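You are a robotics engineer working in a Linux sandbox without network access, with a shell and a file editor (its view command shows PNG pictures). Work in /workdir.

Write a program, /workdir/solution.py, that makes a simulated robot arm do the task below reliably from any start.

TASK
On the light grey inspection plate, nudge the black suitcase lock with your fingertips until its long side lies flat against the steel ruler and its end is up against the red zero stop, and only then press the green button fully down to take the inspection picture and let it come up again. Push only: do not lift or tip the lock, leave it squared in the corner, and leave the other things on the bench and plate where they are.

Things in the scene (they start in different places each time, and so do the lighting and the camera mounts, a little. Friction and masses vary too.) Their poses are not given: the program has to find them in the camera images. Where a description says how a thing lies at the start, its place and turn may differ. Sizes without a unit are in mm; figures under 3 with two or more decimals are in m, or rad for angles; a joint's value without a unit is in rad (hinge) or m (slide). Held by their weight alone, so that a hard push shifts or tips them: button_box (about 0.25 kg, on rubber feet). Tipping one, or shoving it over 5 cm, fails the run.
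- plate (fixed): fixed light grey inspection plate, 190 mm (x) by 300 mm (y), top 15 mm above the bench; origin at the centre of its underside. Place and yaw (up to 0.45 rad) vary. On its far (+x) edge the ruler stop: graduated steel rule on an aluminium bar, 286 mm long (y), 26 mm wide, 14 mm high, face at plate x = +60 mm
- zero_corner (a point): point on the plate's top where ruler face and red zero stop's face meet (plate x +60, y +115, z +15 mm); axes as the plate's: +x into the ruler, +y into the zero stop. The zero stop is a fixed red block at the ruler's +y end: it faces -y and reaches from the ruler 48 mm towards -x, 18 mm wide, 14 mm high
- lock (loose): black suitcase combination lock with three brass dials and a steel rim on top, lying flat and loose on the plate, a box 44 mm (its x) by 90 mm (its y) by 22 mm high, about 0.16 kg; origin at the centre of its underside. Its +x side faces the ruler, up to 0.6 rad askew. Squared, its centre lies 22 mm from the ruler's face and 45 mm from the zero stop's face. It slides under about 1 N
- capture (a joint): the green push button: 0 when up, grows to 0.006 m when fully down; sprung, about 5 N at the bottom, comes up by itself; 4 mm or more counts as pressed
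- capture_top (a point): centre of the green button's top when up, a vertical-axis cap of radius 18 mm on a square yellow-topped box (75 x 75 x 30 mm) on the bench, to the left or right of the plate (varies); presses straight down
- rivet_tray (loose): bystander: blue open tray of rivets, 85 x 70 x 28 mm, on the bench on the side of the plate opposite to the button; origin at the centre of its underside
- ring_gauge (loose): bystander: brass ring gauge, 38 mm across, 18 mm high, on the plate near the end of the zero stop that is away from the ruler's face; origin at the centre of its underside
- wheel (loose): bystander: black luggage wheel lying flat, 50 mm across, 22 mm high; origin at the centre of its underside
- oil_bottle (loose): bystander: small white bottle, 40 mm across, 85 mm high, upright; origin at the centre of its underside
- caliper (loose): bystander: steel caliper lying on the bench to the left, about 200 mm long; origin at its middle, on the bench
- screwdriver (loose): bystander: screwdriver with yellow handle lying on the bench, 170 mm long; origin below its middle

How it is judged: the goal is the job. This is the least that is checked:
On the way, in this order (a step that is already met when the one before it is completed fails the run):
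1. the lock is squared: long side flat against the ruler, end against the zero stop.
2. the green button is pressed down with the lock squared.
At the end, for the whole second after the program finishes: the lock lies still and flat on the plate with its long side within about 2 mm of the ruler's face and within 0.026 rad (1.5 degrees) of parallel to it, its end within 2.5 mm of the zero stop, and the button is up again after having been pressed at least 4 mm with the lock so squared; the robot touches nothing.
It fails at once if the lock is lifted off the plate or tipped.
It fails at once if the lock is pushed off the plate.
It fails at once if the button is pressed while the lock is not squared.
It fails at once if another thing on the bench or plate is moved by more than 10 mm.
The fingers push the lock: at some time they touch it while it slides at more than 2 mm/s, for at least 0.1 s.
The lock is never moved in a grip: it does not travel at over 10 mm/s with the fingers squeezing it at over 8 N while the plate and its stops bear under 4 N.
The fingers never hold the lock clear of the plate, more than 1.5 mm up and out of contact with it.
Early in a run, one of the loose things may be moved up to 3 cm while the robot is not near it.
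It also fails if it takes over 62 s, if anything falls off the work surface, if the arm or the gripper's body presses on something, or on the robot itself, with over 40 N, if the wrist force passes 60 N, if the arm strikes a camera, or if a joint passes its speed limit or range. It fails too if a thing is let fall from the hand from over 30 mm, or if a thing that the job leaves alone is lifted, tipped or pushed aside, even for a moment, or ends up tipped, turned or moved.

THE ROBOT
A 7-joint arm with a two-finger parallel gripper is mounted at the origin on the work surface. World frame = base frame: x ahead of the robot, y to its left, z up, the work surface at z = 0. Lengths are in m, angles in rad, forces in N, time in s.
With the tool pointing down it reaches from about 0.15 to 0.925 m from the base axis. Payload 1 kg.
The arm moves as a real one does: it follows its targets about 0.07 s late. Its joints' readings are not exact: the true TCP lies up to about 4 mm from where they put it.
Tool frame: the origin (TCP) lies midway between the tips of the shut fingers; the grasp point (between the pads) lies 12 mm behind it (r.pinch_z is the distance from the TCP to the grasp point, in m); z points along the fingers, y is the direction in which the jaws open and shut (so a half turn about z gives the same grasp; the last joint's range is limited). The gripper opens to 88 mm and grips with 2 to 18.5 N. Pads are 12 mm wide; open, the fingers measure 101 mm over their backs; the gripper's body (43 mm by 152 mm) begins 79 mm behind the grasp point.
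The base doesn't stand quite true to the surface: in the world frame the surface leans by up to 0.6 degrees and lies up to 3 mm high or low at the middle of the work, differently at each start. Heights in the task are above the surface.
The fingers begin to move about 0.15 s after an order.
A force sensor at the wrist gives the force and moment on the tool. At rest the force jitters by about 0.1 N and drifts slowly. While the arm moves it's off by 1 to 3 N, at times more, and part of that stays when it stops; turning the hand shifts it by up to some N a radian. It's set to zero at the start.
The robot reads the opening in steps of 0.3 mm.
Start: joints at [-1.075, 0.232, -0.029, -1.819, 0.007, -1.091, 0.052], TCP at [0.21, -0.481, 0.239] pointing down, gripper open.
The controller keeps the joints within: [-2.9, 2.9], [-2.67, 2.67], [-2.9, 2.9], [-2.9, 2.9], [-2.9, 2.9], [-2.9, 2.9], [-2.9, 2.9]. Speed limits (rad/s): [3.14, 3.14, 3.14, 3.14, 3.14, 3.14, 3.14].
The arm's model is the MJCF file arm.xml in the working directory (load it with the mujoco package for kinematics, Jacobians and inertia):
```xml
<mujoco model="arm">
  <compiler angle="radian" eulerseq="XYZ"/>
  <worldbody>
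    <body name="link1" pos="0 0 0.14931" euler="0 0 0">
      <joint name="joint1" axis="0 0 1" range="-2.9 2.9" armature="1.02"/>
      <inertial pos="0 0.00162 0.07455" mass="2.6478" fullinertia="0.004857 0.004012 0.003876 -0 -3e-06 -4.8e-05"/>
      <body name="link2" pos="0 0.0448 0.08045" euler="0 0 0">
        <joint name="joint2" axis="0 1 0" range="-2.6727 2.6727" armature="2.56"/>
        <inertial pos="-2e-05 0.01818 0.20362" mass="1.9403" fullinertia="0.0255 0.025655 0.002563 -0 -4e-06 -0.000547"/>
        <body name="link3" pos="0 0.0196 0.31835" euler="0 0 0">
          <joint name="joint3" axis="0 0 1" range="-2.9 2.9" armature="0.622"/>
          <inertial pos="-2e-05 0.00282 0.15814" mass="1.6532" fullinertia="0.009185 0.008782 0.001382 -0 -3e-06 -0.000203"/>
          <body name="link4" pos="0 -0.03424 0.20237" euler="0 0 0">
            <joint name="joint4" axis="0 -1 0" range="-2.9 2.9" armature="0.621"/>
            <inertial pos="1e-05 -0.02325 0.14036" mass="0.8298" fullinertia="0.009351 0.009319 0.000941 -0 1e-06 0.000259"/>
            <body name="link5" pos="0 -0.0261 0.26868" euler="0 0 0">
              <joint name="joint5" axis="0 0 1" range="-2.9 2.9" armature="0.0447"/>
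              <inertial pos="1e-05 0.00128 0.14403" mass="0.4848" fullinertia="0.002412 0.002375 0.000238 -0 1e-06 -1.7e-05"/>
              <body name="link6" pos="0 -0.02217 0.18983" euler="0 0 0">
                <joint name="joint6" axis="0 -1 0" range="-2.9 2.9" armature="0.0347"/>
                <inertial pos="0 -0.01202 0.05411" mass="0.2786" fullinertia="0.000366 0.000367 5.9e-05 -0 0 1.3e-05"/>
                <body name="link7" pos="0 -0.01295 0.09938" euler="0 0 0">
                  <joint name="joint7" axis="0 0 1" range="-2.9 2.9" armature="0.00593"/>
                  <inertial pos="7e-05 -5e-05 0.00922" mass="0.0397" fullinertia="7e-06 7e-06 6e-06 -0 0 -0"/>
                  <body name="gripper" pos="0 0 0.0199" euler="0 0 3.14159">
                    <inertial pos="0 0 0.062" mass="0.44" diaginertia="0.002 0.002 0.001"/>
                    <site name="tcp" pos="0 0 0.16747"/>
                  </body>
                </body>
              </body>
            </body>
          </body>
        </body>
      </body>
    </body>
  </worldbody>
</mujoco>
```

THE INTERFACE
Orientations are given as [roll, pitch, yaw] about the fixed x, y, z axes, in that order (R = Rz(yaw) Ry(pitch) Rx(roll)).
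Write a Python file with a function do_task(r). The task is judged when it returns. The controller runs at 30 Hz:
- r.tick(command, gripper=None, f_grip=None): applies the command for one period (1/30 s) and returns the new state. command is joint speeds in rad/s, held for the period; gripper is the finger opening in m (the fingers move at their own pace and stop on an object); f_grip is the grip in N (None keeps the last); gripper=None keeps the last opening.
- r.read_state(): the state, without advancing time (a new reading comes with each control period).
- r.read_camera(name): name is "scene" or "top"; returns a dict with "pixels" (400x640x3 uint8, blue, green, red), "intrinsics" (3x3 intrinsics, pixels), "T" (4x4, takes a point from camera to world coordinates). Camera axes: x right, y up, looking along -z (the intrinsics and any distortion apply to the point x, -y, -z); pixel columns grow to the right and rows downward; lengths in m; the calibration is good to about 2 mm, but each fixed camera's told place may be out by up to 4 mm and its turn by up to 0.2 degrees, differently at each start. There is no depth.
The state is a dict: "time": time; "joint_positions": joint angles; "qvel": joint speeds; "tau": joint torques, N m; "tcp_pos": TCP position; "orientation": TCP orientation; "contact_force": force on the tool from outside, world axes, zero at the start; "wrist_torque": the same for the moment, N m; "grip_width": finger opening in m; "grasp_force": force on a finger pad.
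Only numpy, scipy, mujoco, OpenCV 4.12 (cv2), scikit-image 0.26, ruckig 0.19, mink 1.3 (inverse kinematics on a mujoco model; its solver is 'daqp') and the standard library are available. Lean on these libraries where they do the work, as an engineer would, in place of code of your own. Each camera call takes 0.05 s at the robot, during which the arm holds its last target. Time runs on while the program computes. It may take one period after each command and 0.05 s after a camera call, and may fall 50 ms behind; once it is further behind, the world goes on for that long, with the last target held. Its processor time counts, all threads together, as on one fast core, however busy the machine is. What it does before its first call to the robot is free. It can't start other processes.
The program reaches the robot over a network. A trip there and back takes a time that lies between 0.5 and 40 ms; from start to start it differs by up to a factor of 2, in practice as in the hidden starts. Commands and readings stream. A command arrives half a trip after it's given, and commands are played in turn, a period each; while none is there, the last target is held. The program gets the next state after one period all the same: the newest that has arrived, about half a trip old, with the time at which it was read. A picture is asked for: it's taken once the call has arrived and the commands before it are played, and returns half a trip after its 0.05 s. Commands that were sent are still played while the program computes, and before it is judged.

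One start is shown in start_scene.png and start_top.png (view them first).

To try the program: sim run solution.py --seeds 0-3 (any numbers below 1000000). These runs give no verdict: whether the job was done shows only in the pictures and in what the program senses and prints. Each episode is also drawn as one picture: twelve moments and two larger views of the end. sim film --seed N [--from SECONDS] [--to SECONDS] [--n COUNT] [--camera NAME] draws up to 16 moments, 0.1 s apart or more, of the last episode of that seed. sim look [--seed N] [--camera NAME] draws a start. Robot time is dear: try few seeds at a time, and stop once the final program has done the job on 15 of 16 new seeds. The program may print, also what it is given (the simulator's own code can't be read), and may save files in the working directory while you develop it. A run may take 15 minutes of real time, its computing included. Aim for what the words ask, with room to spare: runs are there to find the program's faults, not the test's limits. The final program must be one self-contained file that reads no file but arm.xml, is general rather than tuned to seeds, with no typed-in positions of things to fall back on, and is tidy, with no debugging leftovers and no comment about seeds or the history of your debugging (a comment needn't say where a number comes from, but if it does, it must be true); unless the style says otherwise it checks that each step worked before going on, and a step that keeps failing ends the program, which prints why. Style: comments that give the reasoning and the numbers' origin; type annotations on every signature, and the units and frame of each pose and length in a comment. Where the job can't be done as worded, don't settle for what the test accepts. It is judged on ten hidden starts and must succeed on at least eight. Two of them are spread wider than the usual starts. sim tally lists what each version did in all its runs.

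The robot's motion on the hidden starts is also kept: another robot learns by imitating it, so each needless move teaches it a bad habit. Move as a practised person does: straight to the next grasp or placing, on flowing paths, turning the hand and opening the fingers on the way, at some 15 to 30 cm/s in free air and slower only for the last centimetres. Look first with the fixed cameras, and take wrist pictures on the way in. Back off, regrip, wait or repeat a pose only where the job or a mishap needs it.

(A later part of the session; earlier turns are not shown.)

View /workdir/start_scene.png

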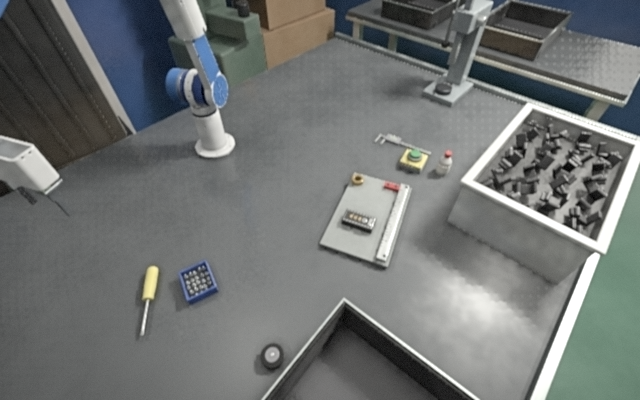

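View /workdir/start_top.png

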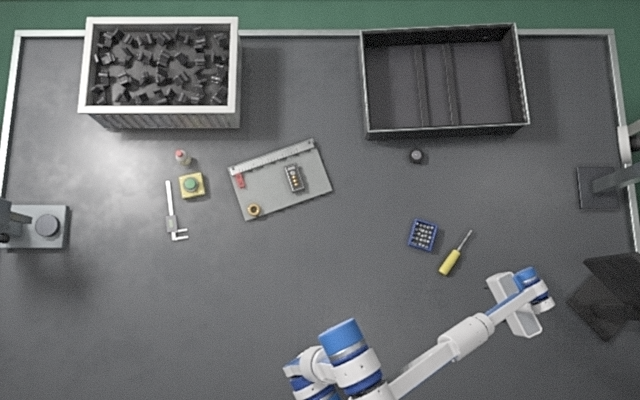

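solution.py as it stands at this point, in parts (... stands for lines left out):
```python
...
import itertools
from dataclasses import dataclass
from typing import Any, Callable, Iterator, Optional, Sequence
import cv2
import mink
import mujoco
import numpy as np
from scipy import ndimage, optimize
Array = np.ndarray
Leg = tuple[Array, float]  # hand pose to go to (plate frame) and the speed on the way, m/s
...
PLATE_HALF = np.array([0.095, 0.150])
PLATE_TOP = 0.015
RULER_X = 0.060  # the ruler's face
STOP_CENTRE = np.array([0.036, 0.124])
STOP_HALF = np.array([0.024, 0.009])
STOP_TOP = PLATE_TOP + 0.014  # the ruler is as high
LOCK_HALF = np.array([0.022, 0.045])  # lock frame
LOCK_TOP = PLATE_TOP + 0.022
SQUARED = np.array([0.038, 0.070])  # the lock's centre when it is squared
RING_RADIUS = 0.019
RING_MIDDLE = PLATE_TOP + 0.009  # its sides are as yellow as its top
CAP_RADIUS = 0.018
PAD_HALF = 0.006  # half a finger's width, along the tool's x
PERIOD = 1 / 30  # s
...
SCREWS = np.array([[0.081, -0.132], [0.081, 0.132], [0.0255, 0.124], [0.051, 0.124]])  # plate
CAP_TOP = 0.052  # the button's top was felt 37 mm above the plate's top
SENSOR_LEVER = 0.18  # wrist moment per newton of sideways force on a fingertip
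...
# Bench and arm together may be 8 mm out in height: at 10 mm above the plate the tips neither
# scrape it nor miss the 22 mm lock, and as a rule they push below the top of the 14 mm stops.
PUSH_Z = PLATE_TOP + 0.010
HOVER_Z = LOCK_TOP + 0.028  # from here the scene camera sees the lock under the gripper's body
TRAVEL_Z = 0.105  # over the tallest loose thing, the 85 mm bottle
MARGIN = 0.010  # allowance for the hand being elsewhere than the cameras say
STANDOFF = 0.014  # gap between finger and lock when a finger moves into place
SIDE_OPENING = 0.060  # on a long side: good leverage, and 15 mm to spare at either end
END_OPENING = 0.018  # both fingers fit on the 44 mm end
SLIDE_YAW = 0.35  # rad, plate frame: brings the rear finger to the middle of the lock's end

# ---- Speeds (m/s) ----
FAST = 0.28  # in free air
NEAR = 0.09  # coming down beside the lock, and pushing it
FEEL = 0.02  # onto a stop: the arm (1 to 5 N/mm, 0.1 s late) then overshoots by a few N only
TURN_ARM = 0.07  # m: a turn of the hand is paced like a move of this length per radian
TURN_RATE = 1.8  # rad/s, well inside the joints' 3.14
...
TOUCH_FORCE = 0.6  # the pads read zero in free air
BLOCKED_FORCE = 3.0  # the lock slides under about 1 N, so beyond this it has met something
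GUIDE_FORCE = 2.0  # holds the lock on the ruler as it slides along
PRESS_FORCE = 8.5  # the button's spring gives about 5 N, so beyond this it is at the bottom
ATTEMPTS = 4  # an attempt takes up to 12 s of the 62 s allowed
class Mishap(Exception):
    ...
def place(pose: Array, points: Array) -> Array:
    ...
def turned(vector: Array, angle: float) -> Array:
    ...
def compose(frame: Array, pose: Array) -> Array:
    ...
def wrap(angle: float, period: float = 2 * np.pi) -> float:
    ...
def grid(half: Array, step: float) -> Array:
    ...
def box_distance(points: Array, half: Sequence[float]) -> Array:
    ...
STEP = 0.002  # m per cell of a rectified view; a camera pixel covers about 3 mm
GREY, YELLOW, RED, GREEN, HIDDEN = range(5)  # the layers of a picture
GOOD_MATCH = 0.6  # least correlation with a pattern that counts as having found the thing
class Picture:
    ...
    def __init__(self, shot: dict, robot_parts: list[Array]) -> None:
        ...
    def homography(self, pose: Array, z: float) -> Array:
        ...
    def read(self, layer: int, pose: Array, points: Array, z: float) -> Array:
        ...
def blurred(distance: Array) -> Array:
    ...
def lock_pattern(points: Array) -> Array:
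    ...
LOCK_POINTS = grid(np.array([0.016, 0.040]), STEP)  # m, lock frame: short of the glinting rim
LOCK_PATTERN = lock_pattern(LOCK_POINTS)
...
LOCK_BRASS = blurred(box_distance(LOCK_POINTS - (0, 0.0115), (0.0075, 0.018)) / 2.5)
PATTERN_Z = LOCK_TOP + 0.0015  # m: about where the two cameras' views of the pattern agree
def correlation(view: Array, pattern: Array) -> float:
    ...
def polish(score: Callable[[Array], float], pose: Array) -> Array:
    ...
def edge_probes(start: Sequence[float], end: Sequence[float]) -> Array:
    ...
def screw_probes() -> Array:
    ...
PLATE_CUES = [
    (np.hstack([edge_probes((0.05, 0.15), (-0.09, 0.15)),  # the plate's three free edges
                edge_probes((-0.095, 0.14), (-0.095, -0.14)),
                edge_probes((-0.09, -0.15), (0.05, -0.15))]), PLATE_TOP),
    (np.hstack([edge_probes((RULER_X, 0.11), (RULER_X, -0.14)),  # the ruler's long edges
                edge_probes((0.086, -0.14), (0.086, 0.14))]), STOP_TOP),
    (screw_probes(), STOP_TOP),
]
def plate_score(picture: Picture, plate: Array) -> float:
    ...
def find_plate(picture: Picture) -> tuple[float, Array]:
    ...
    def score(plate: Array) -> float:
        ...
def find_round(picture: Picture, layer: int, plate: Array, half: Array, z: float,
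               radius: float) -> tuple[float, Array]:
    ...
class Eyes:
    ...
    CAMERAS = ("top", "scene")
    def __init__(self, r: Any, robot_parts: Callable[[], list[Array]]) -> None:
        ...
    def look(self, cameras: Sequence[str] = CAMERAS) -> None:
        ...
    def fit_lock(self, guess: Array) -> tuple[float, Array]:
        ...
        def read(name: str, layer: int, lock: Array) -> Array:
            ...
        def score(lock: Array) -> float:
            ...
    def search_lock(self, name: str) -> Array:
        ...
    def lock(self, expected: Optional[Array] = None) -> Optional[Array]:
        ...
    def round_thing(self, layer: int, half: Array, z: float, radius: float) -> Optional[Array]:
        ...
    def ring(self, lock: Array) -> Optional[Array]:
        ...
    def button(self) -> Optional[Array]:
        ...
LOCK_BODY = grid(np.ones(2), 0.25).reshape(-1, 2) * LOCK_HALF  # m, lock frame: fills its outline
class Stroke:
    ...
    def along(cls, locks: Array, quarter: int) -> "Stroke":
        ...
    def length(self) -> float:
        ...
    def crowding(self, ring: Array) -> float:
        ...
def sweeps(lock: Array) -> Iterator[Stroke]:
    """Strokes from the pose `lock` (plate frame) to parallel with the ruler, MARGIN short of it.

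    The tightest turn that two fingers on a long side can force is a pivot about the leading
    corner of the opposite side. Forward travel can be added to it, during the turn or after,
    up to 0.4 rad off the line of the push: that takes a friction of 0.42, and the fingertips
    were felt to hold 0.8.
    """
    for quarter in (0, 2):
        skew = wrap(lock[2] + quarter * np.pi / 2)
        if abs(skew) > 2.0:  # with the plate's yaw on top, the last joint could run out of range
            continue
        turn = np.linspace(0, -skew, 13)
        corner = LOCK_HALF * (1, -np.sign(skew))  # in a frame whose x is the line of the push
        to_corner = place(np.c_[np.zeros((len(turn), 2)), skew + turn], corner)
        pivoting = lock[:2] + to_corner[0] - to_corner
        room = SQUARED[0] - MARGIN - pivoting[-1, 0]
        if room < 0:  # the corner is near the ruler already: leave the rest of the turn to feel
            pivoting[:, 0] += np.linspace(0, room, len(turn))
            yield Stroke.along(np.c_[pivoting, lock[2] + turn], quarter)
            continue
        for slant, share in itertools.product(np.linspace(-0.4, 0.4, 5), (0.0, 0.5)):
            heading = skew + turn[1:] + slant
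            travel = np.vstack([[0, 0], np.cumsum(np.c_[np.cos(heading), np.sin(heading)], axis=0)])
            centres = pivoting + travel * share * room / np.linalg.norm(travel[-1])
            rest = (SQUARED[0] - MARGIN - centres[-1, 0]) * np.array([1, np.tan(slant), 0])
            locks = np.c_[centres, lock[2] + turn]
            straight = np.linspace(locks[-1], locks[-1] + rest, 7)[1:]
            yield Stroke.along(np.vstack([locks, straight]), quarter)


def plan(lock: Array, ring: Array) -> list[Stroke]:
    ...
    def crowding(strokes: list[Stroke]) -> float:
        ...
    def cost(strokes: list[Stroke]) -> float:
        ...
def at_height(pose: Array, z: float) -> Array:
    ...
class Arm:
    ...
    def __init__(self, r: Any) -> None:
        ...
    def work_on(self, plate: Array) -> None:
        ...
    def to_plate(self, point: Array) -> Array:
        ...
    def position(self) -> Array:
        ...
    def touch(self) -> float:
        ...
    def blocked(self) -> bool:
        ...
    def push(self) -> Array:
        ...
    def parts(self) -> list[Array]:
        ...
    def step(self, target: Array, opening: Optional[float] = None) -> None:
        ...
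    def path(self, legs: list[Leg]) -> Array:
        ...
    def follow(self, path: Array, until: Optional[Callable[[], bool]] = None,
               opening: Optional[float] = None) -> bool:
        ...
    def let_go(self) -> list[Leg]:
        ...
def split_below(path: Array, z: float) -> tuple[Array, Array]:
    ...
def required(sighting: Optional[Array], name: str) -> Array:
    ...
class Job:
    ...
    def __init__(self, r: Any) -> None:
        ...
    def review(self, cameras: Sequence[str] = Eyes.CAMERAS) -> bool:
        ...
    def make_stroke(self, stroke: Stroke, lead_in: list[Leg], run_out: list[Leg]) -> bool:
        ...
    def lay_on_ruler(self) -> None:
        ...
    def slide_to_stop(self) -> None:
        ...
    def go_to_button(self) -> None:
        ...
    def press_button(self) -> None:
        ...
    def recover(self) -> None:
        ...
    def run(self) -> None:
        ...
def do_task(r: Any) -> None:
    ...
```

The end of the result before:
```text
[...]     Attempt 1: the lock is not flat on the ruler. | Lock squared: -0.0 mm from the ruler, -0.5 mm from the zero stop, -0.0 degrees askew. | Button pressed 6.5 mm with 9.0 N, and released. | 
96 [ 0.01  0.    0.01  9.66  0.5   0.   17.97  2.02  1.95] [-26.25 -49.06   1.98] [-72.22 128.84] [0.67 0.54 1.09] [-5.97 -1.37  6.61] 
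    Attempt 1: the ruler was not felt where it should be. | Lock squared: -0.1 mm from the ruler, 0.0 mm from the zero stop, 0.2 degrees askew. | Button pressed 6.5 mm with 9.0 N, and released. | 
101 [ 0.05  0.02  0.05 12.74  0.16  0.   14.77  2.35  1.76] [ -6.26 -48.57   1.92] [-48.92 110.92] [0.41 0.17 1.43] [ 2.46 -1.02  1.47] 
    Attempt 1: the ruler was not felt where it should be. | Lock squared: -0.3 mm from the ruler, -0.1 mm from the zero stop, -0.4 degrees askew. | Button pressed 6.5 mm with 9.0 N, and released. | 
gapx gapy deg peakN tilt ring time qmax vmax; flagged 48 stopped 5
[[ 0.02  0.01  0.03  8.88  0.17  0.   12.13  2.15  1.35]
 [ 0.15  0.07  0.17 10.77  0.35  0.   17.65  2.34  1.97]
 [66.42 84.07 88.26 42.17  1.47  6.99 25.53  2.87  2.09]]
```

```bash
cd /workdir; for s in 2 63 60; do python fake.py $s | sed -n '8,62p' | cut -c1-130; echo; done
```

```text
 [  2.47 -84.3  -13.67  65.88 388.85   0.     0.     0.   -39.66  -9.44 391.23]
 [  2.53 -84.24 -14.98  63.95 388.84   0.     0.     0.   -39.66  -9.44 391.23]
 [  2.6  -84.19 -16.37  59.46 388.83   0.     0.     0.   -39.66  -9.44 391.23]
 [  2.67 -84.18 -16.8   53.8  388.83   0.     0.     0.   -39.66  -9.44 391.23]
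 [  2.73 -84.18 -16.81  47.87 388.83   0.     0.     0.   -39.66  -9.44 391.23]
 [  2.8  -84.17 -16.78  41.89 388.83   0.     0.     0.   -39.66  -9.44 391.23]
 [  2.87 -83.91 -16.7   36.18 388.83   0.     0.     0.   -39.66  -9.44 391.23]
 [  2.93 -82.87 -16.34  31.3  388.81   0.     0.     0.   -39.66  -9.44 391.23]
 [  3.   -80.55 -15.4   27.83 387.95   0.     0.     0.   -39.66  -9.44 391.23]
 [  3.07 -76.98 -13.61  25.93 382.71   0.     0.     0.   -39.66  -9.44 391.23]
 [  3.13 -72.75 -10.81  25.21 368.37   0.     0.     0.   -39.66  -9.44 391.23]
 [  3.2  -68.64  -7.16  25.06 342.71  -0.3   -0.12   0.03 -38.03  -8.72 351.35]
 [  3.27 -64.79  -3.05  25.08 305.11  -0.49  -0.34   0.25 -34.36  -6.37 306.28]
 [  3.33 -60.94   1.42  25.09 261.79  -0.47  -0.36   0.11 -30.53  -3.64 263.43]
 [  3.4  -56.97   5.96  25.12 217.01  -0.74  -0.48   0.74 -26.62  -1.1  213.24]
 [  3.47 -52.78  10.31  25.08 171.58  -0.67  -0.43   0.47 -22.69   1.2  173.44]
 [  3.53 -48.44  14.41  25.15 126.23  -0.64  -0.39   0.51 -18.79   3.48 127.81]
 [  3.6  -43.85  18.31  25.15  83.27  -0.76  -0.49   0.76 -14.72   5.62  87.33]
 [  3.67 -39.    21.8   25.12  46.96  -0.59  -0.35   0.47 -10.84   8.15  86.9 ]
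 [  3.73 -33.98  24.86  25.25  21.53  -0.86  -0.42   0.98  -6.73  10.39  95.57]
 [  3.8  -28.62  27.62  25.15   8.53  -0.75  -0.36   0.56  -1.88  12.95 109.62]
 [  3.87 -23.13  30.16  25.12   4.1   -0.7   -0.32   0.69   3.1   15.49 133.09]
 [  3.93 -17.74  32.49  25.18   3.04  -0.8   -0.39   0.83   8.12  18.02 159.13]
 [  4.   -12.67  34.63  25.05   3.34  -0.45  -0.26   0.08  12.82  20.49 185.03]
 [  4.07  -8.59  36.28  25.09   3.24  -0.61  -0.31   0.36  16.58  22.43 206.27]
 [  4.13  -5.68  37.27  25.2    2.87  -0.81  -0.32   0.91  19.24  23.64 223.25]
 [  4.2   -3.61  37.74  25.13   3.06  -0.57  -0.23   0.46  21.01  24.43 240.41]
 [  4.27  -2.14  37.89  25.14   3.01  -0.68  -0.18   0.54  22.26  24.86 254.86]
 [  4.33  -0.82  37.94  25.17   2.9   -0.78  -0.16   0.63  23.36  25.17 267.77]
 [  4.4    0.51  37.96  25.18   2.87  -0.79  -0.14   0.77  24.46  25.45 280.31]
 [  4.47   1.86  37.96  25.17   2.93  -0.81  -0.15   0.75  25.56  25.72 293.08]
 [  4.53   2.48  38.27  25.15  -0.44  -3.6    0.57   0.68  26.07  26.   291.23]
 [  4.6    2.96  38.95  25.15  -4.86  -5.87   1.59   0.68  26.62  26.44 277.09]
 [  4.67   3.32  39.57  25.13  -7.25  -6.44   2.04   0.56  27.14  26.85 263.21]
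 [  4.73   3.41  39.68  25.12  -7.29  -6.2    1.98   0.53  27.28  26.94 259.32]
 [  4.8    3.36  39.62  25.11  -5.92  -5.09   1.82   0.47  27.28  26.94 258.86]
 [  4.87   3.18  39.55  25.1   -2.01  -2.45   1.4    0.42  27.25  26.93 258.71]
 [  4.93   2.43  39.01  25.1    3.    -0.21   0.13   0.04  27.23  26.93 258.48]
 [  5.     0.42  38.97  25.75   4.37  -0.01   0.01   0.    27.23  26.93 258.46]
 [  5.07  -1.7   39.33  27.97   4.55  -0.     0.     0.    27.23  26.93 258.45]
 [  5.13  -3.19  39.63  32.52   4.57  -0.     0.     0.    27.23  26.93 258.44]
 [  5.2   -3.93  39.78  39.4    4.58  -0.     0.     0.    27.23  26.93 258.44]
 [  5.27  -4.17  39.83  47.48   4.58  -0.     0.     0.    27.23  26.93 258.44]
 [  5.33  -4.2   39.83  54.96   4.58  -0.     0.     0.    27.23  26.93 258.43]
 [  5.4   -4.19  39.83  60.42   4.58  -0.     0.     0.    27.23  26.93 258.43]
 [  5.47  -4.19  39.83  63.46   4.58  -0.     0.     0.    27.23  26.93 258.43]
 [  5.53  -4.19  39.83  64.65   4.58  -0.     0.     0.    27.23  26.93 258.43]
 [  5.6   -4.19  39.83  64.94   4.58  -0.     0.     0.    27.23  26.93 258.43]
 [  5.67  -4.19  39.83  64.99   4.58  -0.     0.     0.    27.23  26.93 258.43]
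 [  5.73  -4.31  39.74  65.07   6.33  -0.     0.     0.    27.23  26.93 258.43]
 [  5.8   -5.13  39.07  65.51  18.79  -0.     0.     0.    27.23  26.93 258.43]
 [  5.87  -7.33  37.12  66.58  53.12  -0.     0.     0.    27.23  26.93 258.43]
 [  5.93 -10.82  33.79  67.78 109.32  -0.     0.     0.    27.23  26.93 258.43]
 [  6.   -14.57  29.97  67.96 171.86  -0.     0.     0.    27.23  26.93 258.43]
 [  6.07 -17.24  27.01  66.54 218.76  -0.     0.     0.    27.23  26.93 258.43]

 [   2.47  -27.85 -149.85   83.89 1590.04    0.      0.      0.     -7.8   -72.78 1758.52]
 [   2.53  -25.14 -133.44   79.12 1656.37    0.      0.      0.     -7.8   -72.78 1758.52]
 [   2.6   -23.01 -120.17   74.1  1709.63    0.      0.      0.     -7.8   -72.78 1758.52]
 [   2.67  -21.74 -111.74   69.32 1743.07    0.      0.      0.     -7.8   -72.78 1758.52]
 [   2.73  -21.41 -109.44   67.92 1752.39    0.      0.      0.     -7.8   -72.78 1758.52]
 [   2.8   -20.48 -109.51   67.9  1754.07    0.      0.      0.     -7.8   -72.78 1758.52]
 [   2.87  -17.59 -109.74   68.35 1755.49    0.      0.      0.     -7.8   -72.78 1758.52]
 [   2.93  -12.75 -109.96   68.51 1757.71    0.      0.      0.     -7.8   -72.78 1758.52]
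 [   3.     -7.42 -110.18   67.41 1760.21    0.      0.      0.     -7.8   -72.78 1758.52]
 [   3.07   -4.64 -110.32   66.15 1761.65    0.      0.      0.     -7.8   -72.78 1758.52]
 [   3.13   -3.15 -110.37   64.13 1762.4     0.      0.      0.     -7.8   -72.78 1758.52]
 [   3.2    -1.71 -110.43   59.58 1763.1     0.      0.      0.     -7.8   -72.78 1758.52]
 [   3.27   -1.38 -110.45   53.92 1763.31    0.      0.      0.     -7.8   -72.78 1758.52]
 [   3.33   -1.35 -110.45   47.98 1763.34    0.      0.      0.     -7.8   -72.78 1758.52]
 [   3.4    -1.35 -110.44   42.01 1763.34    0.      0.      0.     -7.8   -72.78 1758.52]
 [   3.47   -1.4  -110.24   36.28 1763.34    0.      0.      0.     -7.8   -72.78 1758.52]
 [   3.53   -1.61 -109.32   31.38 1763.32    0.      0.      0.     -7.8   -72.78 1758.52]
 [   3.6    -2.17 -107.08   27.89 1761.84    0.      0.      0.     -7.8   -72.78 1758.52]
 [   3.67   -3.41 -103.44   25.96 1752.51    0.      0.      0.     -7.8   -72.78 1758.52]
 [   3.73   -5.61  -99.14   25.26 1727.19    0.22   -0.54    0.27   -7.97  -71.15 1727.49]
 [   3.8    -8.8   -94.76   25.1  1679.06    0.18   -0.58    0.4    -9.36  -66.68 1681.22]
 [   3.87  -12.69  -90.41   25.05 1612.01    0.17   -0.46    0.14  -10.9   -62.22 1613.68]
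 [   3.93  -16.81  -86.07   25.02 1533.6     0.08   -0.41    0.07  -12.27  -58.15 1536.45]
 [   4.    -20.71  -81.58   25.06 1451.59    0.01   -0.42    0.36  -13.23  -54.12 1457.07]
 [   4.07  -24.23  -76.78   25.04 1368.72   -0.     -0.28    0.16  -13.97  -50.2  1373.79]
 [   4.13  -27.33  -71.72   25.05 1285.82   -0.02   -0.31    0.23  -14.28  -46.11 1293.92]
 [   4.2   -30.    -66.4    25.02 1202.89   -0.06   -0.39    0.1   -14.29  -42.06 1213.43]
 [   4.27  -32.22  -60.86   25.01 1119.92   -0.06   -0.25    0.06  -13.91  -37.98 1134.14]
 [   4.33  -33.95  -55.19   25.02 1036.97   -0.     -0.34    0.06  -13.03  -34.24 1055.69]
 [   4.4   -35.23  -49.35   25.01  954.02   -0.1    -0.27    0.05  -12.2   -30.36  972.41]
 [   4.47  -36.03  -43.42   25.02  871.11   -0.17   -0.3     0.17  -11.09  -26.7   892.55]
 [   4.53  -36.31  -37.47   25.    788.15   -0.1    -0.26   -0.04   -9.57  -23.15  814.13]
 [   4.6   -36.13  -31.49   25.03  705.28   -0.19   -0.28    0.22   -7.68  -19.72  735.51]
 [   4.67  -35.42  -25.56   25.    622.25   -0.15   -0.2    -0.04   -5.64  -16.54  657.19]
 [   4.73  -34.24  -19.69   25.02  539.36   -0.16   -0.19    0.08   -3.33  -13.36  581.84]
 [   4.8   -32.58  -13.95   25.03  456.45   -0.26   -0.25    0.22   -0.71  -10.68  504.72]
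 [   4.87  -30.45   -8.35   25.02  373.5    -0.23   -0.18    0.05    2.15   -8.46  427.55]
 [   4.93  -27.87   -2.94   25.04  290.58   -0.24   -0.17    0.19    5.13   -6.37  351.25]
 [   5.    -24.83    2.24   25.03  208.5    -0.3    -0.15    0.2     8.2    -4.46  276.77]
 [   5.07  -21.22    7.08   25.01  132.31   -0.03   -0.02    0.03    9.41   -3.83  249.46]
 [   5.13  -17.12   11.26   25.02   70.69   -0.45   -0.39    0.06    9.88   -3.4   248.35]
 [   5.2   -12.63   14.54   25.06   30.1    -0.51   -0.37    0.35   13.27   -0.84  250.58]
 [   5.27   -8.07   17.14   25.07   10.58   -0.47   -0.27    0.32   17.2     1.62  261.94]
 [   5.33   -4.15   18.91   25.04    4.57   -0.45   -0.23    0.29   20.7     3.55  280.15]
 [   5.4    -1.28   19.9    25.04    3.53   -0.42   -0.19    0.08   23.25    4.8   300.49]
 [   5.47    0.67   20.31   25.03    3.42   -0.4    -0.17    0.08   24.95    5.49  316.77]
 [   5.53    1.25   20.96   25.05   -0.79   -3.61    1.01    0.28   25.55    5.93  305.18]
 [   5.6     1.81   21.77   25.06   -4.84   -5.76    2.05    0.28   26.2     6.45  288.03]
 [   5.67    2.2    22.35   25.05   -7.08   -6.28    2.44    0.23   26.7     6.83  274.29]
 [   5.73    2.29   22.44   25.05   -7.11   -6.04    2.39    0.19   26.82    6.91  270.95]
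 [   5.8     2.24   22.39   25.04   -5.79   -4.96    2.15    0.15   26.82    6.9   270.65]
 [   5.87    2.09   22.23   25.02   -2.     -2.16    1.14    0.08   26.79    6.89  270.43]
 [   5.93    1.38   21.67   25.07    2.9    -0.17    0.09    0.01   26.79    6.89  270.29]
 [   6.     -0.62   21.99   25.71    4.1    -0.01    0.01    0.     26.79    6.89  270.28]
 [   6.07   -2.68   22.64   27.88    4.26   -0.      0.      0.     26.78    6.89  270.27]

 [   2.47  -37.02  -96.13   45.5  1131.56    0.      0.      0.    -17.59  -52.56 1124.96]
 [   2.53  -36.99  -96.08   39.58 1131.56    0.      0.      0.    -17.59  -52.56 1124.96]
 [   2.6   -36.76  -95.68   34.12 1131.56    0.      0.      0.    -17.59  -52.56 1124.96]
 [   2.67  -36.07  -94.37   29.75 1131.4     0.      0.      0.    -17.59  -52.56 1124.96]
 [   2.73  -34.93  -91.64   26.92 1127.82    0.      0.      0.    -17.59  -52.56 1124.96]
 [   2.8   -33.78  -87.47   25.55 1113.14    0.      0.      0.    -17.59  -52.56 1124.96]
 [   2.87  -33.22  -82.28   25.11 1079.49    0.      0.      0.    -17.59  -52.56 1124.96]
 [   2.93  -33.53  -76.83   25.08 1025.5    -0.27   -0.62    0.4   -17.02  -51.12 1094.59]
 [   3.    -34.29  -71.26   25.12  955.36   -0.28   -0.71    0.71  -15.48  -47.56 1014.13]
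 [   3.07  -34.97  -65.51   25.16  877.35   -0.29   -0.63    0.59  -13.63  -44.14  927.58]
 [   3.13  -35.27  -59.6    25.24  797.56   -0.4    -0.74    0.94  -11.29  -41.    850.55]
 [   3.2   -35.01  -53.41   25.11  716.5    -0.28   -0.43    0.38   -9.18  -37.56  764.99]
 [   3.27  -34.36  -47.47   25.16  636.36   -0.69   -0.82    1.06   -6.7   -34.7   681.67]
 [   3.33  -33.19  -41.57   25.14  555.89   -0.54   -0.6     0.7    -4.19  -31.8   599.29]
 [   3.4   -31.54  -35.73   25.09  475.3    -0.59   -0.46    0.51   -1.56  -28.91  513.13]
 [   3.47  -29.46  -30.13   25.12  394.99   -0.58   -0.53    0.52    1.04  -26.7   433.58]
 [   3.53  -26.97  -24.71   25.16  314.8    -0.86   -0.52    0.94    4.03  -24.87  348.45]
 [   3.6   -24.05  -19.48   25.22  234.75   -0.86   -0.42    1.05    7.25  -23.55  268.06]
 [   3.67  -20.58  -14.51   25.15  157.48   -0.58   -0.26    0.43   10.37  -22.09  192.05]
 [   3.73  -16.61  -10.08   25.14   91.27   -0.86   -0.3     0.85   13.36  -20.91  112.03]
 [   3.8   -12.28   -6.41   25.21   43.69   -1.03   -0.52    0.96   16.13  -20.31   57.51]
 [   3.87   -7.93   -3.82   25.18   14.98   -0.97   -0.48    0.55   19.57  -18.35   65.31]
 [   3.93   -4.08   -1.97   25.08    4.98   -0.57   -0.3     0.12   22.88  -16.72   79.38]
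 [   4.     -1.35   -1.01   25.16    2.54   -1.03   -0.42    0.78   25.33  -15.67   95.7 ]
 [   4.07    0.53   -0.61   25.2     2.11   -1.12   -0.34    0.98   26.95  -15.03  111.57]
 [   4.13    1.99   -0.48   25.17    2.13   -1.07   -0.24    0.86   28.19  -14.64  126.17]
 [   4.2     3.33   -0.44   25.18    2.11   -1.1    -0.22    0.87   29.34  -14.35  139.36]
 [   4.27    4.61   -0.42   25.23    1.85   -1.19   -0.21    1.03   30.43  -14.12  151.55]
 [   4.33    5.66   -0.23   25.22    0.58   -2.8     0.45    0.99   31.33  -13.86  156.  ]
 [   4.4     6.23    0.48   25.21   -3.18   -4.7     1.5     0.86   32.04  -13.46  139.48]
 [   4.47    6.9     1.36   25.2    -5.91   -5.85    2.44    0.86   32.94  -12.97  117.99]
 [   4.53    7.17    1.7    25.18   -6.32   -5.74    2.52    0.75   33.35  -12.78  108.01]
 [   4.6     7.18    1.68   25.16   -5.71   -5.19    2.37    0.71   33.4   -12.77  106.7 ]
 [   4.67    7.07    1.62   25.15   -3.28   -3.4     2.06    0.63   33.39  -12.78  106.43]
 [   4.73    6.76    1.11   25.07    1.62   -0.49    0.37    0.12   33.37  -12.78  106.05]
 [   4.8     5.14    0.75   25.27    3.89   -0.03    0.03    0.01   33.37  -12.78  106.02]
 [   4.87    2.94    1.17   26.54    4.25   -0.      0.      0.     33.36  -12.78  106.  ]
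 [   4.93    1.09    1.66   29.8     4.29   -0.      0.      0.     33.36  -12.78  105.99]
 [   5.     -0.02    1.96   35.51    4.29   -0.      0.      0.     33.36  -12.78  105.99]
 [   5.07   -0.48    2.08   43.17    4.3    -0.      0.      0.     33.36  -12.78  105.98]
 [   5.13   -0.58    2.11   51.2     4.3    -0.      0.      0.     33.36  -12.78  105.98]
 [   5.2    -0.59    2.11   57.83    4.3    -0.      0.      0.     33.36  -12.78  105.98]
 [   5.27   -0.58    2.11   62.13    4.3    -0.      0.      0.     33.36  -12.78  105.98]
 [   5.33   -0.58    2.11   64.19    4.3    -0.      0.      0.     33.36  -12.78  105.98]
 [   5.4    -0.58    2.11   64.84    4.3    -0.      0.      0.     33.36  -12.78  105.98]
 [   5.47   -0.58    2.11   64.97    4.3    -0.      0.      0.     33.36  -12.78  105.98]
 [   5.53   -0.59    2.08   65.01    4.45   -0.      0.      0.     33.36  -12.78  105.98]
 [   5.6    -0.92    1.41   65.31    7.69   -0.      0.      0.     33.36  -12.78  105.98]
 [   5.67   -2.11   -1.32   66.19   19.7    -0.      0.      0.     33.36  -12.78  105.98]
 [   5.73   -4.24   -6.65   67.25   42.     -0.      0.      0.     33.36  -12.78  105.98]
 [   5.8    -6.72  -13.31   67.4    69.01   -0.      0.      0.     33.36  -12.78  105.98]
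 [   5.87   -8.58  -18.76   65.98   90.38   -0.      0.      0.     33.36  -12.78  105.98]
 [   5.93   -9.11  -20.62   65.01   97.66   -0.      0.      0.     33.36  -12.78  105.98]
 [   6.     -9.7   -21.97   61.43  104.26   -0.      0.      0.     33.36  -12.78  105.98]
 [   6.07   -9.91  -22.68   56.07  107.02   -0.      0.      0.     33.36  -12.78  105.98]
```

```bash
cd /workdir; sed -i 's/np.linspace(-0.4, 0.4, 5)/np.linspace(-0.3, 0.3, 5)/; s/up to 0.4 rad off the line of the push: that takes a friction of 0.42/up to 0.3 rad off the line of the push: that takes a friction of 0.31/; s/^SLIDE_YAW = 0.35/SLIDE_YAW = 0.42/' solution.py
for o in 0.052 0.042; do sed -i "s/^SIDE_OPENING = 0.0../SIDE_OPENING = $o/" solution.py; python fake.py 0 300 | tail -4; done;  sed -i "s/^SIDE_OPENING = 0.0../SIDE_OPENING = 0.046/; s/and 15 mm to spare/and 22 mm to spare/" solution.py; python fake.py 0 300
```

```text
gapx gapy deg peakN tilt ring time qmax vmax; flagged 33 stopped 1
[[ 0.02  0.01  0.02  8.98  0.17  0.   12.12  2.15  1.32]
 [ 0.13  0.05  0.13 10.03  0.37  0.   16.07  2.34  1.93]
 [50.18 30.06 88.26 41.1   3.26 56.4  21.9   2.87  2.09]]
gapx gapy deg peakN tilt ring time qmax vmax; flagged 15 stopped 4
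[[ 0.03  0.01  0.03  8.94  0.16  0.   12.17  2.15  1.31]
 [ 0.13  0.06  0.15  9.8   0.35  0.   15.37  2.34  1.93]
 [68.52 30.06 88.26 42.51  2.27 17.61 20.    2.63  2.09]]
14 [ 0.    0.    0.    9.43  0.18  0.   17.33  2.05  1.9 ] [-19.52 -22.21   1.55] [-52.13 121.49] [0.37 0.48 0.96] [-9.   -1.17  4.99] 
    Attempt 1: the lock is not flat on the ruler. | Lock squared: -0.1 mm from the ruler, 0.0 mm from the zero stop, 0.0 degrees askew. | Button pressed 6.5 mm with 9.0 N, and released. | 
15 [68.52 13.37 78.68 26.72  0.   17.67 10.47  2.16  0.8 ] [-30.52  56.63   1.77] [-53.44 110.36] [0.46 0.76 0.81] [-3.09  1.3  -2.1 ] 
    Attempt 1: a finger came down on something. | Attempt 2: the ruler was not felt where it should be. | Attempt 3: the ruler was not felt where it should be. | Attempt 4: the ruler was not felt where it should be. | Stopped: all 4 attempts went wrong. | 
18 [ 0.04  0.    0.01  7.28  0.33  0.   16.83  2.27  1.89] [-29.66 -62.86  -1.17] [-55.67 117.31] [0.65 0.73 1.46] [-3.66  6.65  3.7 ] 
    Attempt 1: the lock is not flat on the ruler. | Lock squared: -0.2 mm from the ruler, 0.0 mm from the zero stop, -0.5 degrees askew. | Button pressed 6.5 mm with 9.0 N, and released. | 
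21 [ 0.03  0.01  0.03  9.09  0.4   0.   15.43  2.07  1.43] [-6.96 14.64 -1.9 ] [-62.3  103.37] [0.7  0.29 1.4 ] [ 5.57 -0.16 -3.2 ] 
    Attempt 1: the ruler was not felt where it should be. | Lock squared: -0.5 mm from the ruler, -0.3 mm from the zero stop, 0.1 degrees askew. | Button pressed 6.5 mm with 9.0 N, and released. | 
25 [ 0.02  0.01  0.02  7.8   0.14  0.   19.4   2.33  1.89] [-46.3  -48.39   1.68] [-45.27 123.61] [0.34 0.66 0.9 ] [-7.51  0.06  3.71] 
    Attempt 1: the lock did not come to where it can be swept to the ruler. | Lock squared: 0.1 mm from the ruler, -0.1 mm from the zero stop, -0.1 degrees askew. | Button pressed 6.5 mm with 9.0 N, and released. | 
47 [ 0.01  0.01  0.01  8.71  0.16  0.   15.8   2.06  1.33] [-27.88 -54.91   1.57] [-68.99 125.73] [0.45 0.68 1.23] [-6.4  -4.65 -3.2 ] 
    Attempt 1: the lock is not flat on the ruler. | Lock squared: -0.2 mm from the ruler, -0.0 mm from the zero stop, 0.1 degrees askew. | Button pressed 6.5 mm with 9.0 N, and released. | 
64 [ 0.    0.    0.    9.98  0.22  0.   16.73  2.08  1.76] [-44.92 -75.27  -0.51] [-44.26  93.38] [0.68 0.51 1.15] [2.09 4.45 4.95] 
    Attempt 1: the zero stop was not felt where it should be. | Lock squared: -0.6 mm from the ruler, -0.4 mm from the zero stop, 0.4 degrees askew. | Button pressed 6.5 mm with 9.0 N, and released. | 
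72 [ 0.    0.    0.    8.52  0.21  0.   15.7   1.96  1.42] [ 4.59 13.98  1.8 ] [-59.74 116.9 ] [0.57 0.51 0.84] [-5.57 -4.61 -3.83] 
    Attempt 1: the lock is not flat on the ruler. | Lock squared: 0.1 mm from the ruler, -0.4 mm from the zero stop, 0.6 degrees askew. | Button pressed 6.5 mm with 9.0 N, and released. | 
79 [ 0.01  0.    0.01  9.97  0.25  0.   12.87  1.96  1.22] [-47.14   6.98   0.07] [-60.05  94.59] [0.67 0.19 1.41] [-1.75  4.28  0.03] 
    Attempt 1: the ruler was not felt where it should be. | Lock squared: 0.4 mm from the ruler, -0.1 mm from the zero stop, 0.3 degrees askew. | Button pressed 6.5 mm with 9.0 N, and released. | 
102 [ 0.    0.    0.    6.75  0.32  0.   14.23  2.17  1.23] [-26.79 -61.9   -2.45] [-48.26 116.95] [0.66 0.8  1.45] [-3.56 -1.96  3.44] 
    Attempt 1: the ruler was not felt where it should be. | Lock squared: 0.1 mm from the ruler, 0.4 mm from the zero stop, -0.8 degrees askew. | Button pressed 6.5 mm with 9.0 N, and released. | 
112 [ 0.01  0.    0.01  7.9   0.23  0.   13.43  2.34  1.26] [-37.29  21.14  -2.83] [-50.19 107.86] [0.68 0.67 1.49] [ 0.71 -3.12  8.88] 
    Attempt 1: the ruler was not felt where it should be. | Lock squared: -0.8 mm from the ruler, 0.4 mm from the zero stop, 0.2 degrees askew. | Button pressed 6.5 mm with 9.0 N, and released. | 
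121 [ 0.    0.    0.    9.41  0.48  0.   16.67  2.3   1.77] [-41.93 -75.8    1.75] [-61.66 111.6 ] [0.67 0.42 1.38] [-3.55  4.85  2.37] 
    Attempt 1: the ruler was not felt where it should be. | Lock squared: -0.2 mm from the ruler, -0.0 mm from the zero stop, 0.3 degrees askew. | Button pressed 6.5 mm with 9.0 N, and released. | 
172 [50.18 30.06 88.26 22.75  0.    8.35 10.67  2.29  0.87] [-12.18  39.94  -1.54] [-52.17 102.69] [0.65 0.59 1.15] [-2.37  5.45 -4.14] 
    Attempt 1: the ruler was not felt where it should be. | Attempt 2: the ruler was not felt where it should be. | Attempt 3: the ruler was not felt where it should be. | Attempt 4: the ruler was not felt where it should be. | Stopped: all 4 attempts went wrong. | 
173 [48.2  17.53 26.25 25.87  0.   14.62  9.73  2.29  0.74] [-10.2   52.47   2.68] [-51.18 106.71] [0.64 0.22 1.11] [-5.89 -4.35 -0.56] 
    Attempt 1: the ruler was not felt where it should be. | Attempt 2: the ruler was not felt where it should be. | Attempt 3: the ruler was not felt where it should be. | Attempt 4: the ruler was not felt where it should be. | Stopped: all 4 attempts went wrong. | 
190 [ 0.62  0.15  0.04  8.42  3.33  0.   11.8   1.95  1.43] [ -0.85 -29.32  -2.44] [-56.34 128.94] [0.55 0.2  1.28] [-2.78 -4.07  0.42] 
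    Lock squared: 0.4 mm from the ruler, 0.3 mm from the zero stop, 0.5 degrees askew. | Button pressed 6.5 mm with 9.0 N, and released. | 
206 [ 0.    0.    0.    8.38  0.74  0.   14.23  2.08  1.41] [-22.51  41.72   1.81] [-49.56 125.81] [0.64 0.2  1.38] [ 1.69 -0.67 -1.74] 
    Attempt 1: the ruler was not felt where it should be. | Lock squared: 0.3 mm from the ruler, 0.6 mm from the zero stop, -0.2 degrees askew. | Button pressed 6.5 mm with 9.0 N, and released. | 
215 [ 0.    0.    0.    9.5   0.4   0.   15.37  1.93  1.39] [-16.34 -50.83  -1.12] [-61.35 117.39] [0.67 0.66 1.49] [ 1.53 -0.63  1.49] 
    Attempt 1: the lock is not flat on the ruler. | Lock squared: -0.6 mm from the ruler, -0.2 mm from the zero stop, -0.1 degrees askew. | Button pressed 6.5 mm with 9.0 N, and released. | 
223 [ 0.    0.    0.   10.37  0.16  0.   13.03  2.07  1.25] [-36.45  28.93  -3.04] [-63.1  119.44] [0.68 0.49 1.15] [-1.43  2.58  2.13] 
    Attempt 1: the ruler was not felt where it should be. | Lock squared: 0.2 mm from the ruler, -0.5 mm from the zero stop, -0.2 degrees askew. | Button pressed 6.5 mm with 9.0 N, and released. | 
228 [ 0.01  0.    0.    8.69  0.41  0.   15.2   2.08  1.44] [-17.42  13.39   1.24] [-72.74 106.65] [0.66 0.29 1.18] [-0.72  4.94  5.94] 
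    Attempt 1: the ruler was not felt where it should be. | Lock squared: 0.1 mm from the ruler, -0.1 mm from the zero stop, -0.7 degrees askew. | Button pressed 6.5 mm with 9.0 N, and released. | 
230 [ 0.48  0.18  0.11  9.55  3.44  0.   14.67  2.34  1.78] [-36.5  -52.83  -1.31] [-55.01 122.33] [0.42 0.23 1.36] [ 3.88 -1.31 -3.16] 
    Lock squared: 0.6 mm from the ruler, 0.8 mm from the zero stop, 0.1 degrees askew. | Button pressed 6.5 mm with 9.0 N, and released. | 
250 [ 0.01  0.    0.01  8.79  0.25  0.   15.93  2.39  1.4 ] [-21.11 -83.84  -1.32] [-70.36 116.02] [0.45 0.49 0.83] [-6.84  0.92  3.72] 
    Attempt 1: the lock is not flat on the ruler. | Lock squared: 0.3 mm from the ruler, -0.6 mm from the zero stop, -0.2 degrees askew. | Button pressed 6.5 mm with 9.0 N, and released. | 
252 [ 0.01  0.    0.    6.74  0.19  0.   13.23  2.12  1.24] [-49.19  -8.43  -2.54] [-52.12 106.59] [0.67 0.76 1.32] [ 2.54 -1.42  2.8 ] 
    Attempt 1: the ruler was not felt where it should be. | Lock squared: -0.7 mm from the ruler, -0.1 mm from the zero stop, -0.3 degrees askew. | Button pressed 6.5 mm with 9.0 N, and released. | 
290 [ 0.02  0.01  0.02  9.09  0.45  0.   13.47  2.13  1.41] [-11.17   9.25   2.44] [-71.2  105.62] [0.68 0.5  1.31] [-0.3   2.77  1.16] 
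    Attempt 1: the lock is not flat on the ruler. | Lock squared: -0.1 mm from the ruler, 0.9 mm from the zero stop, -0.0 degrees askew. | Button pressed 6.5 mm with 9.0 N, and released. | 
gapx gapy deg peakN tilt ring time qmax vmax; flagged 23 stopped 3
[[ 0.03  0.01  0.03  8.94  0.17  0.   12.13  2.15  1.31]
 [ 0.13  0.06  0.15  9.81  0.37  0.   15.8   2.34  1.93]
 [68.52 30.06 88.26 26.72  3.44 17.67 19.4   2.63  2.09]]
```

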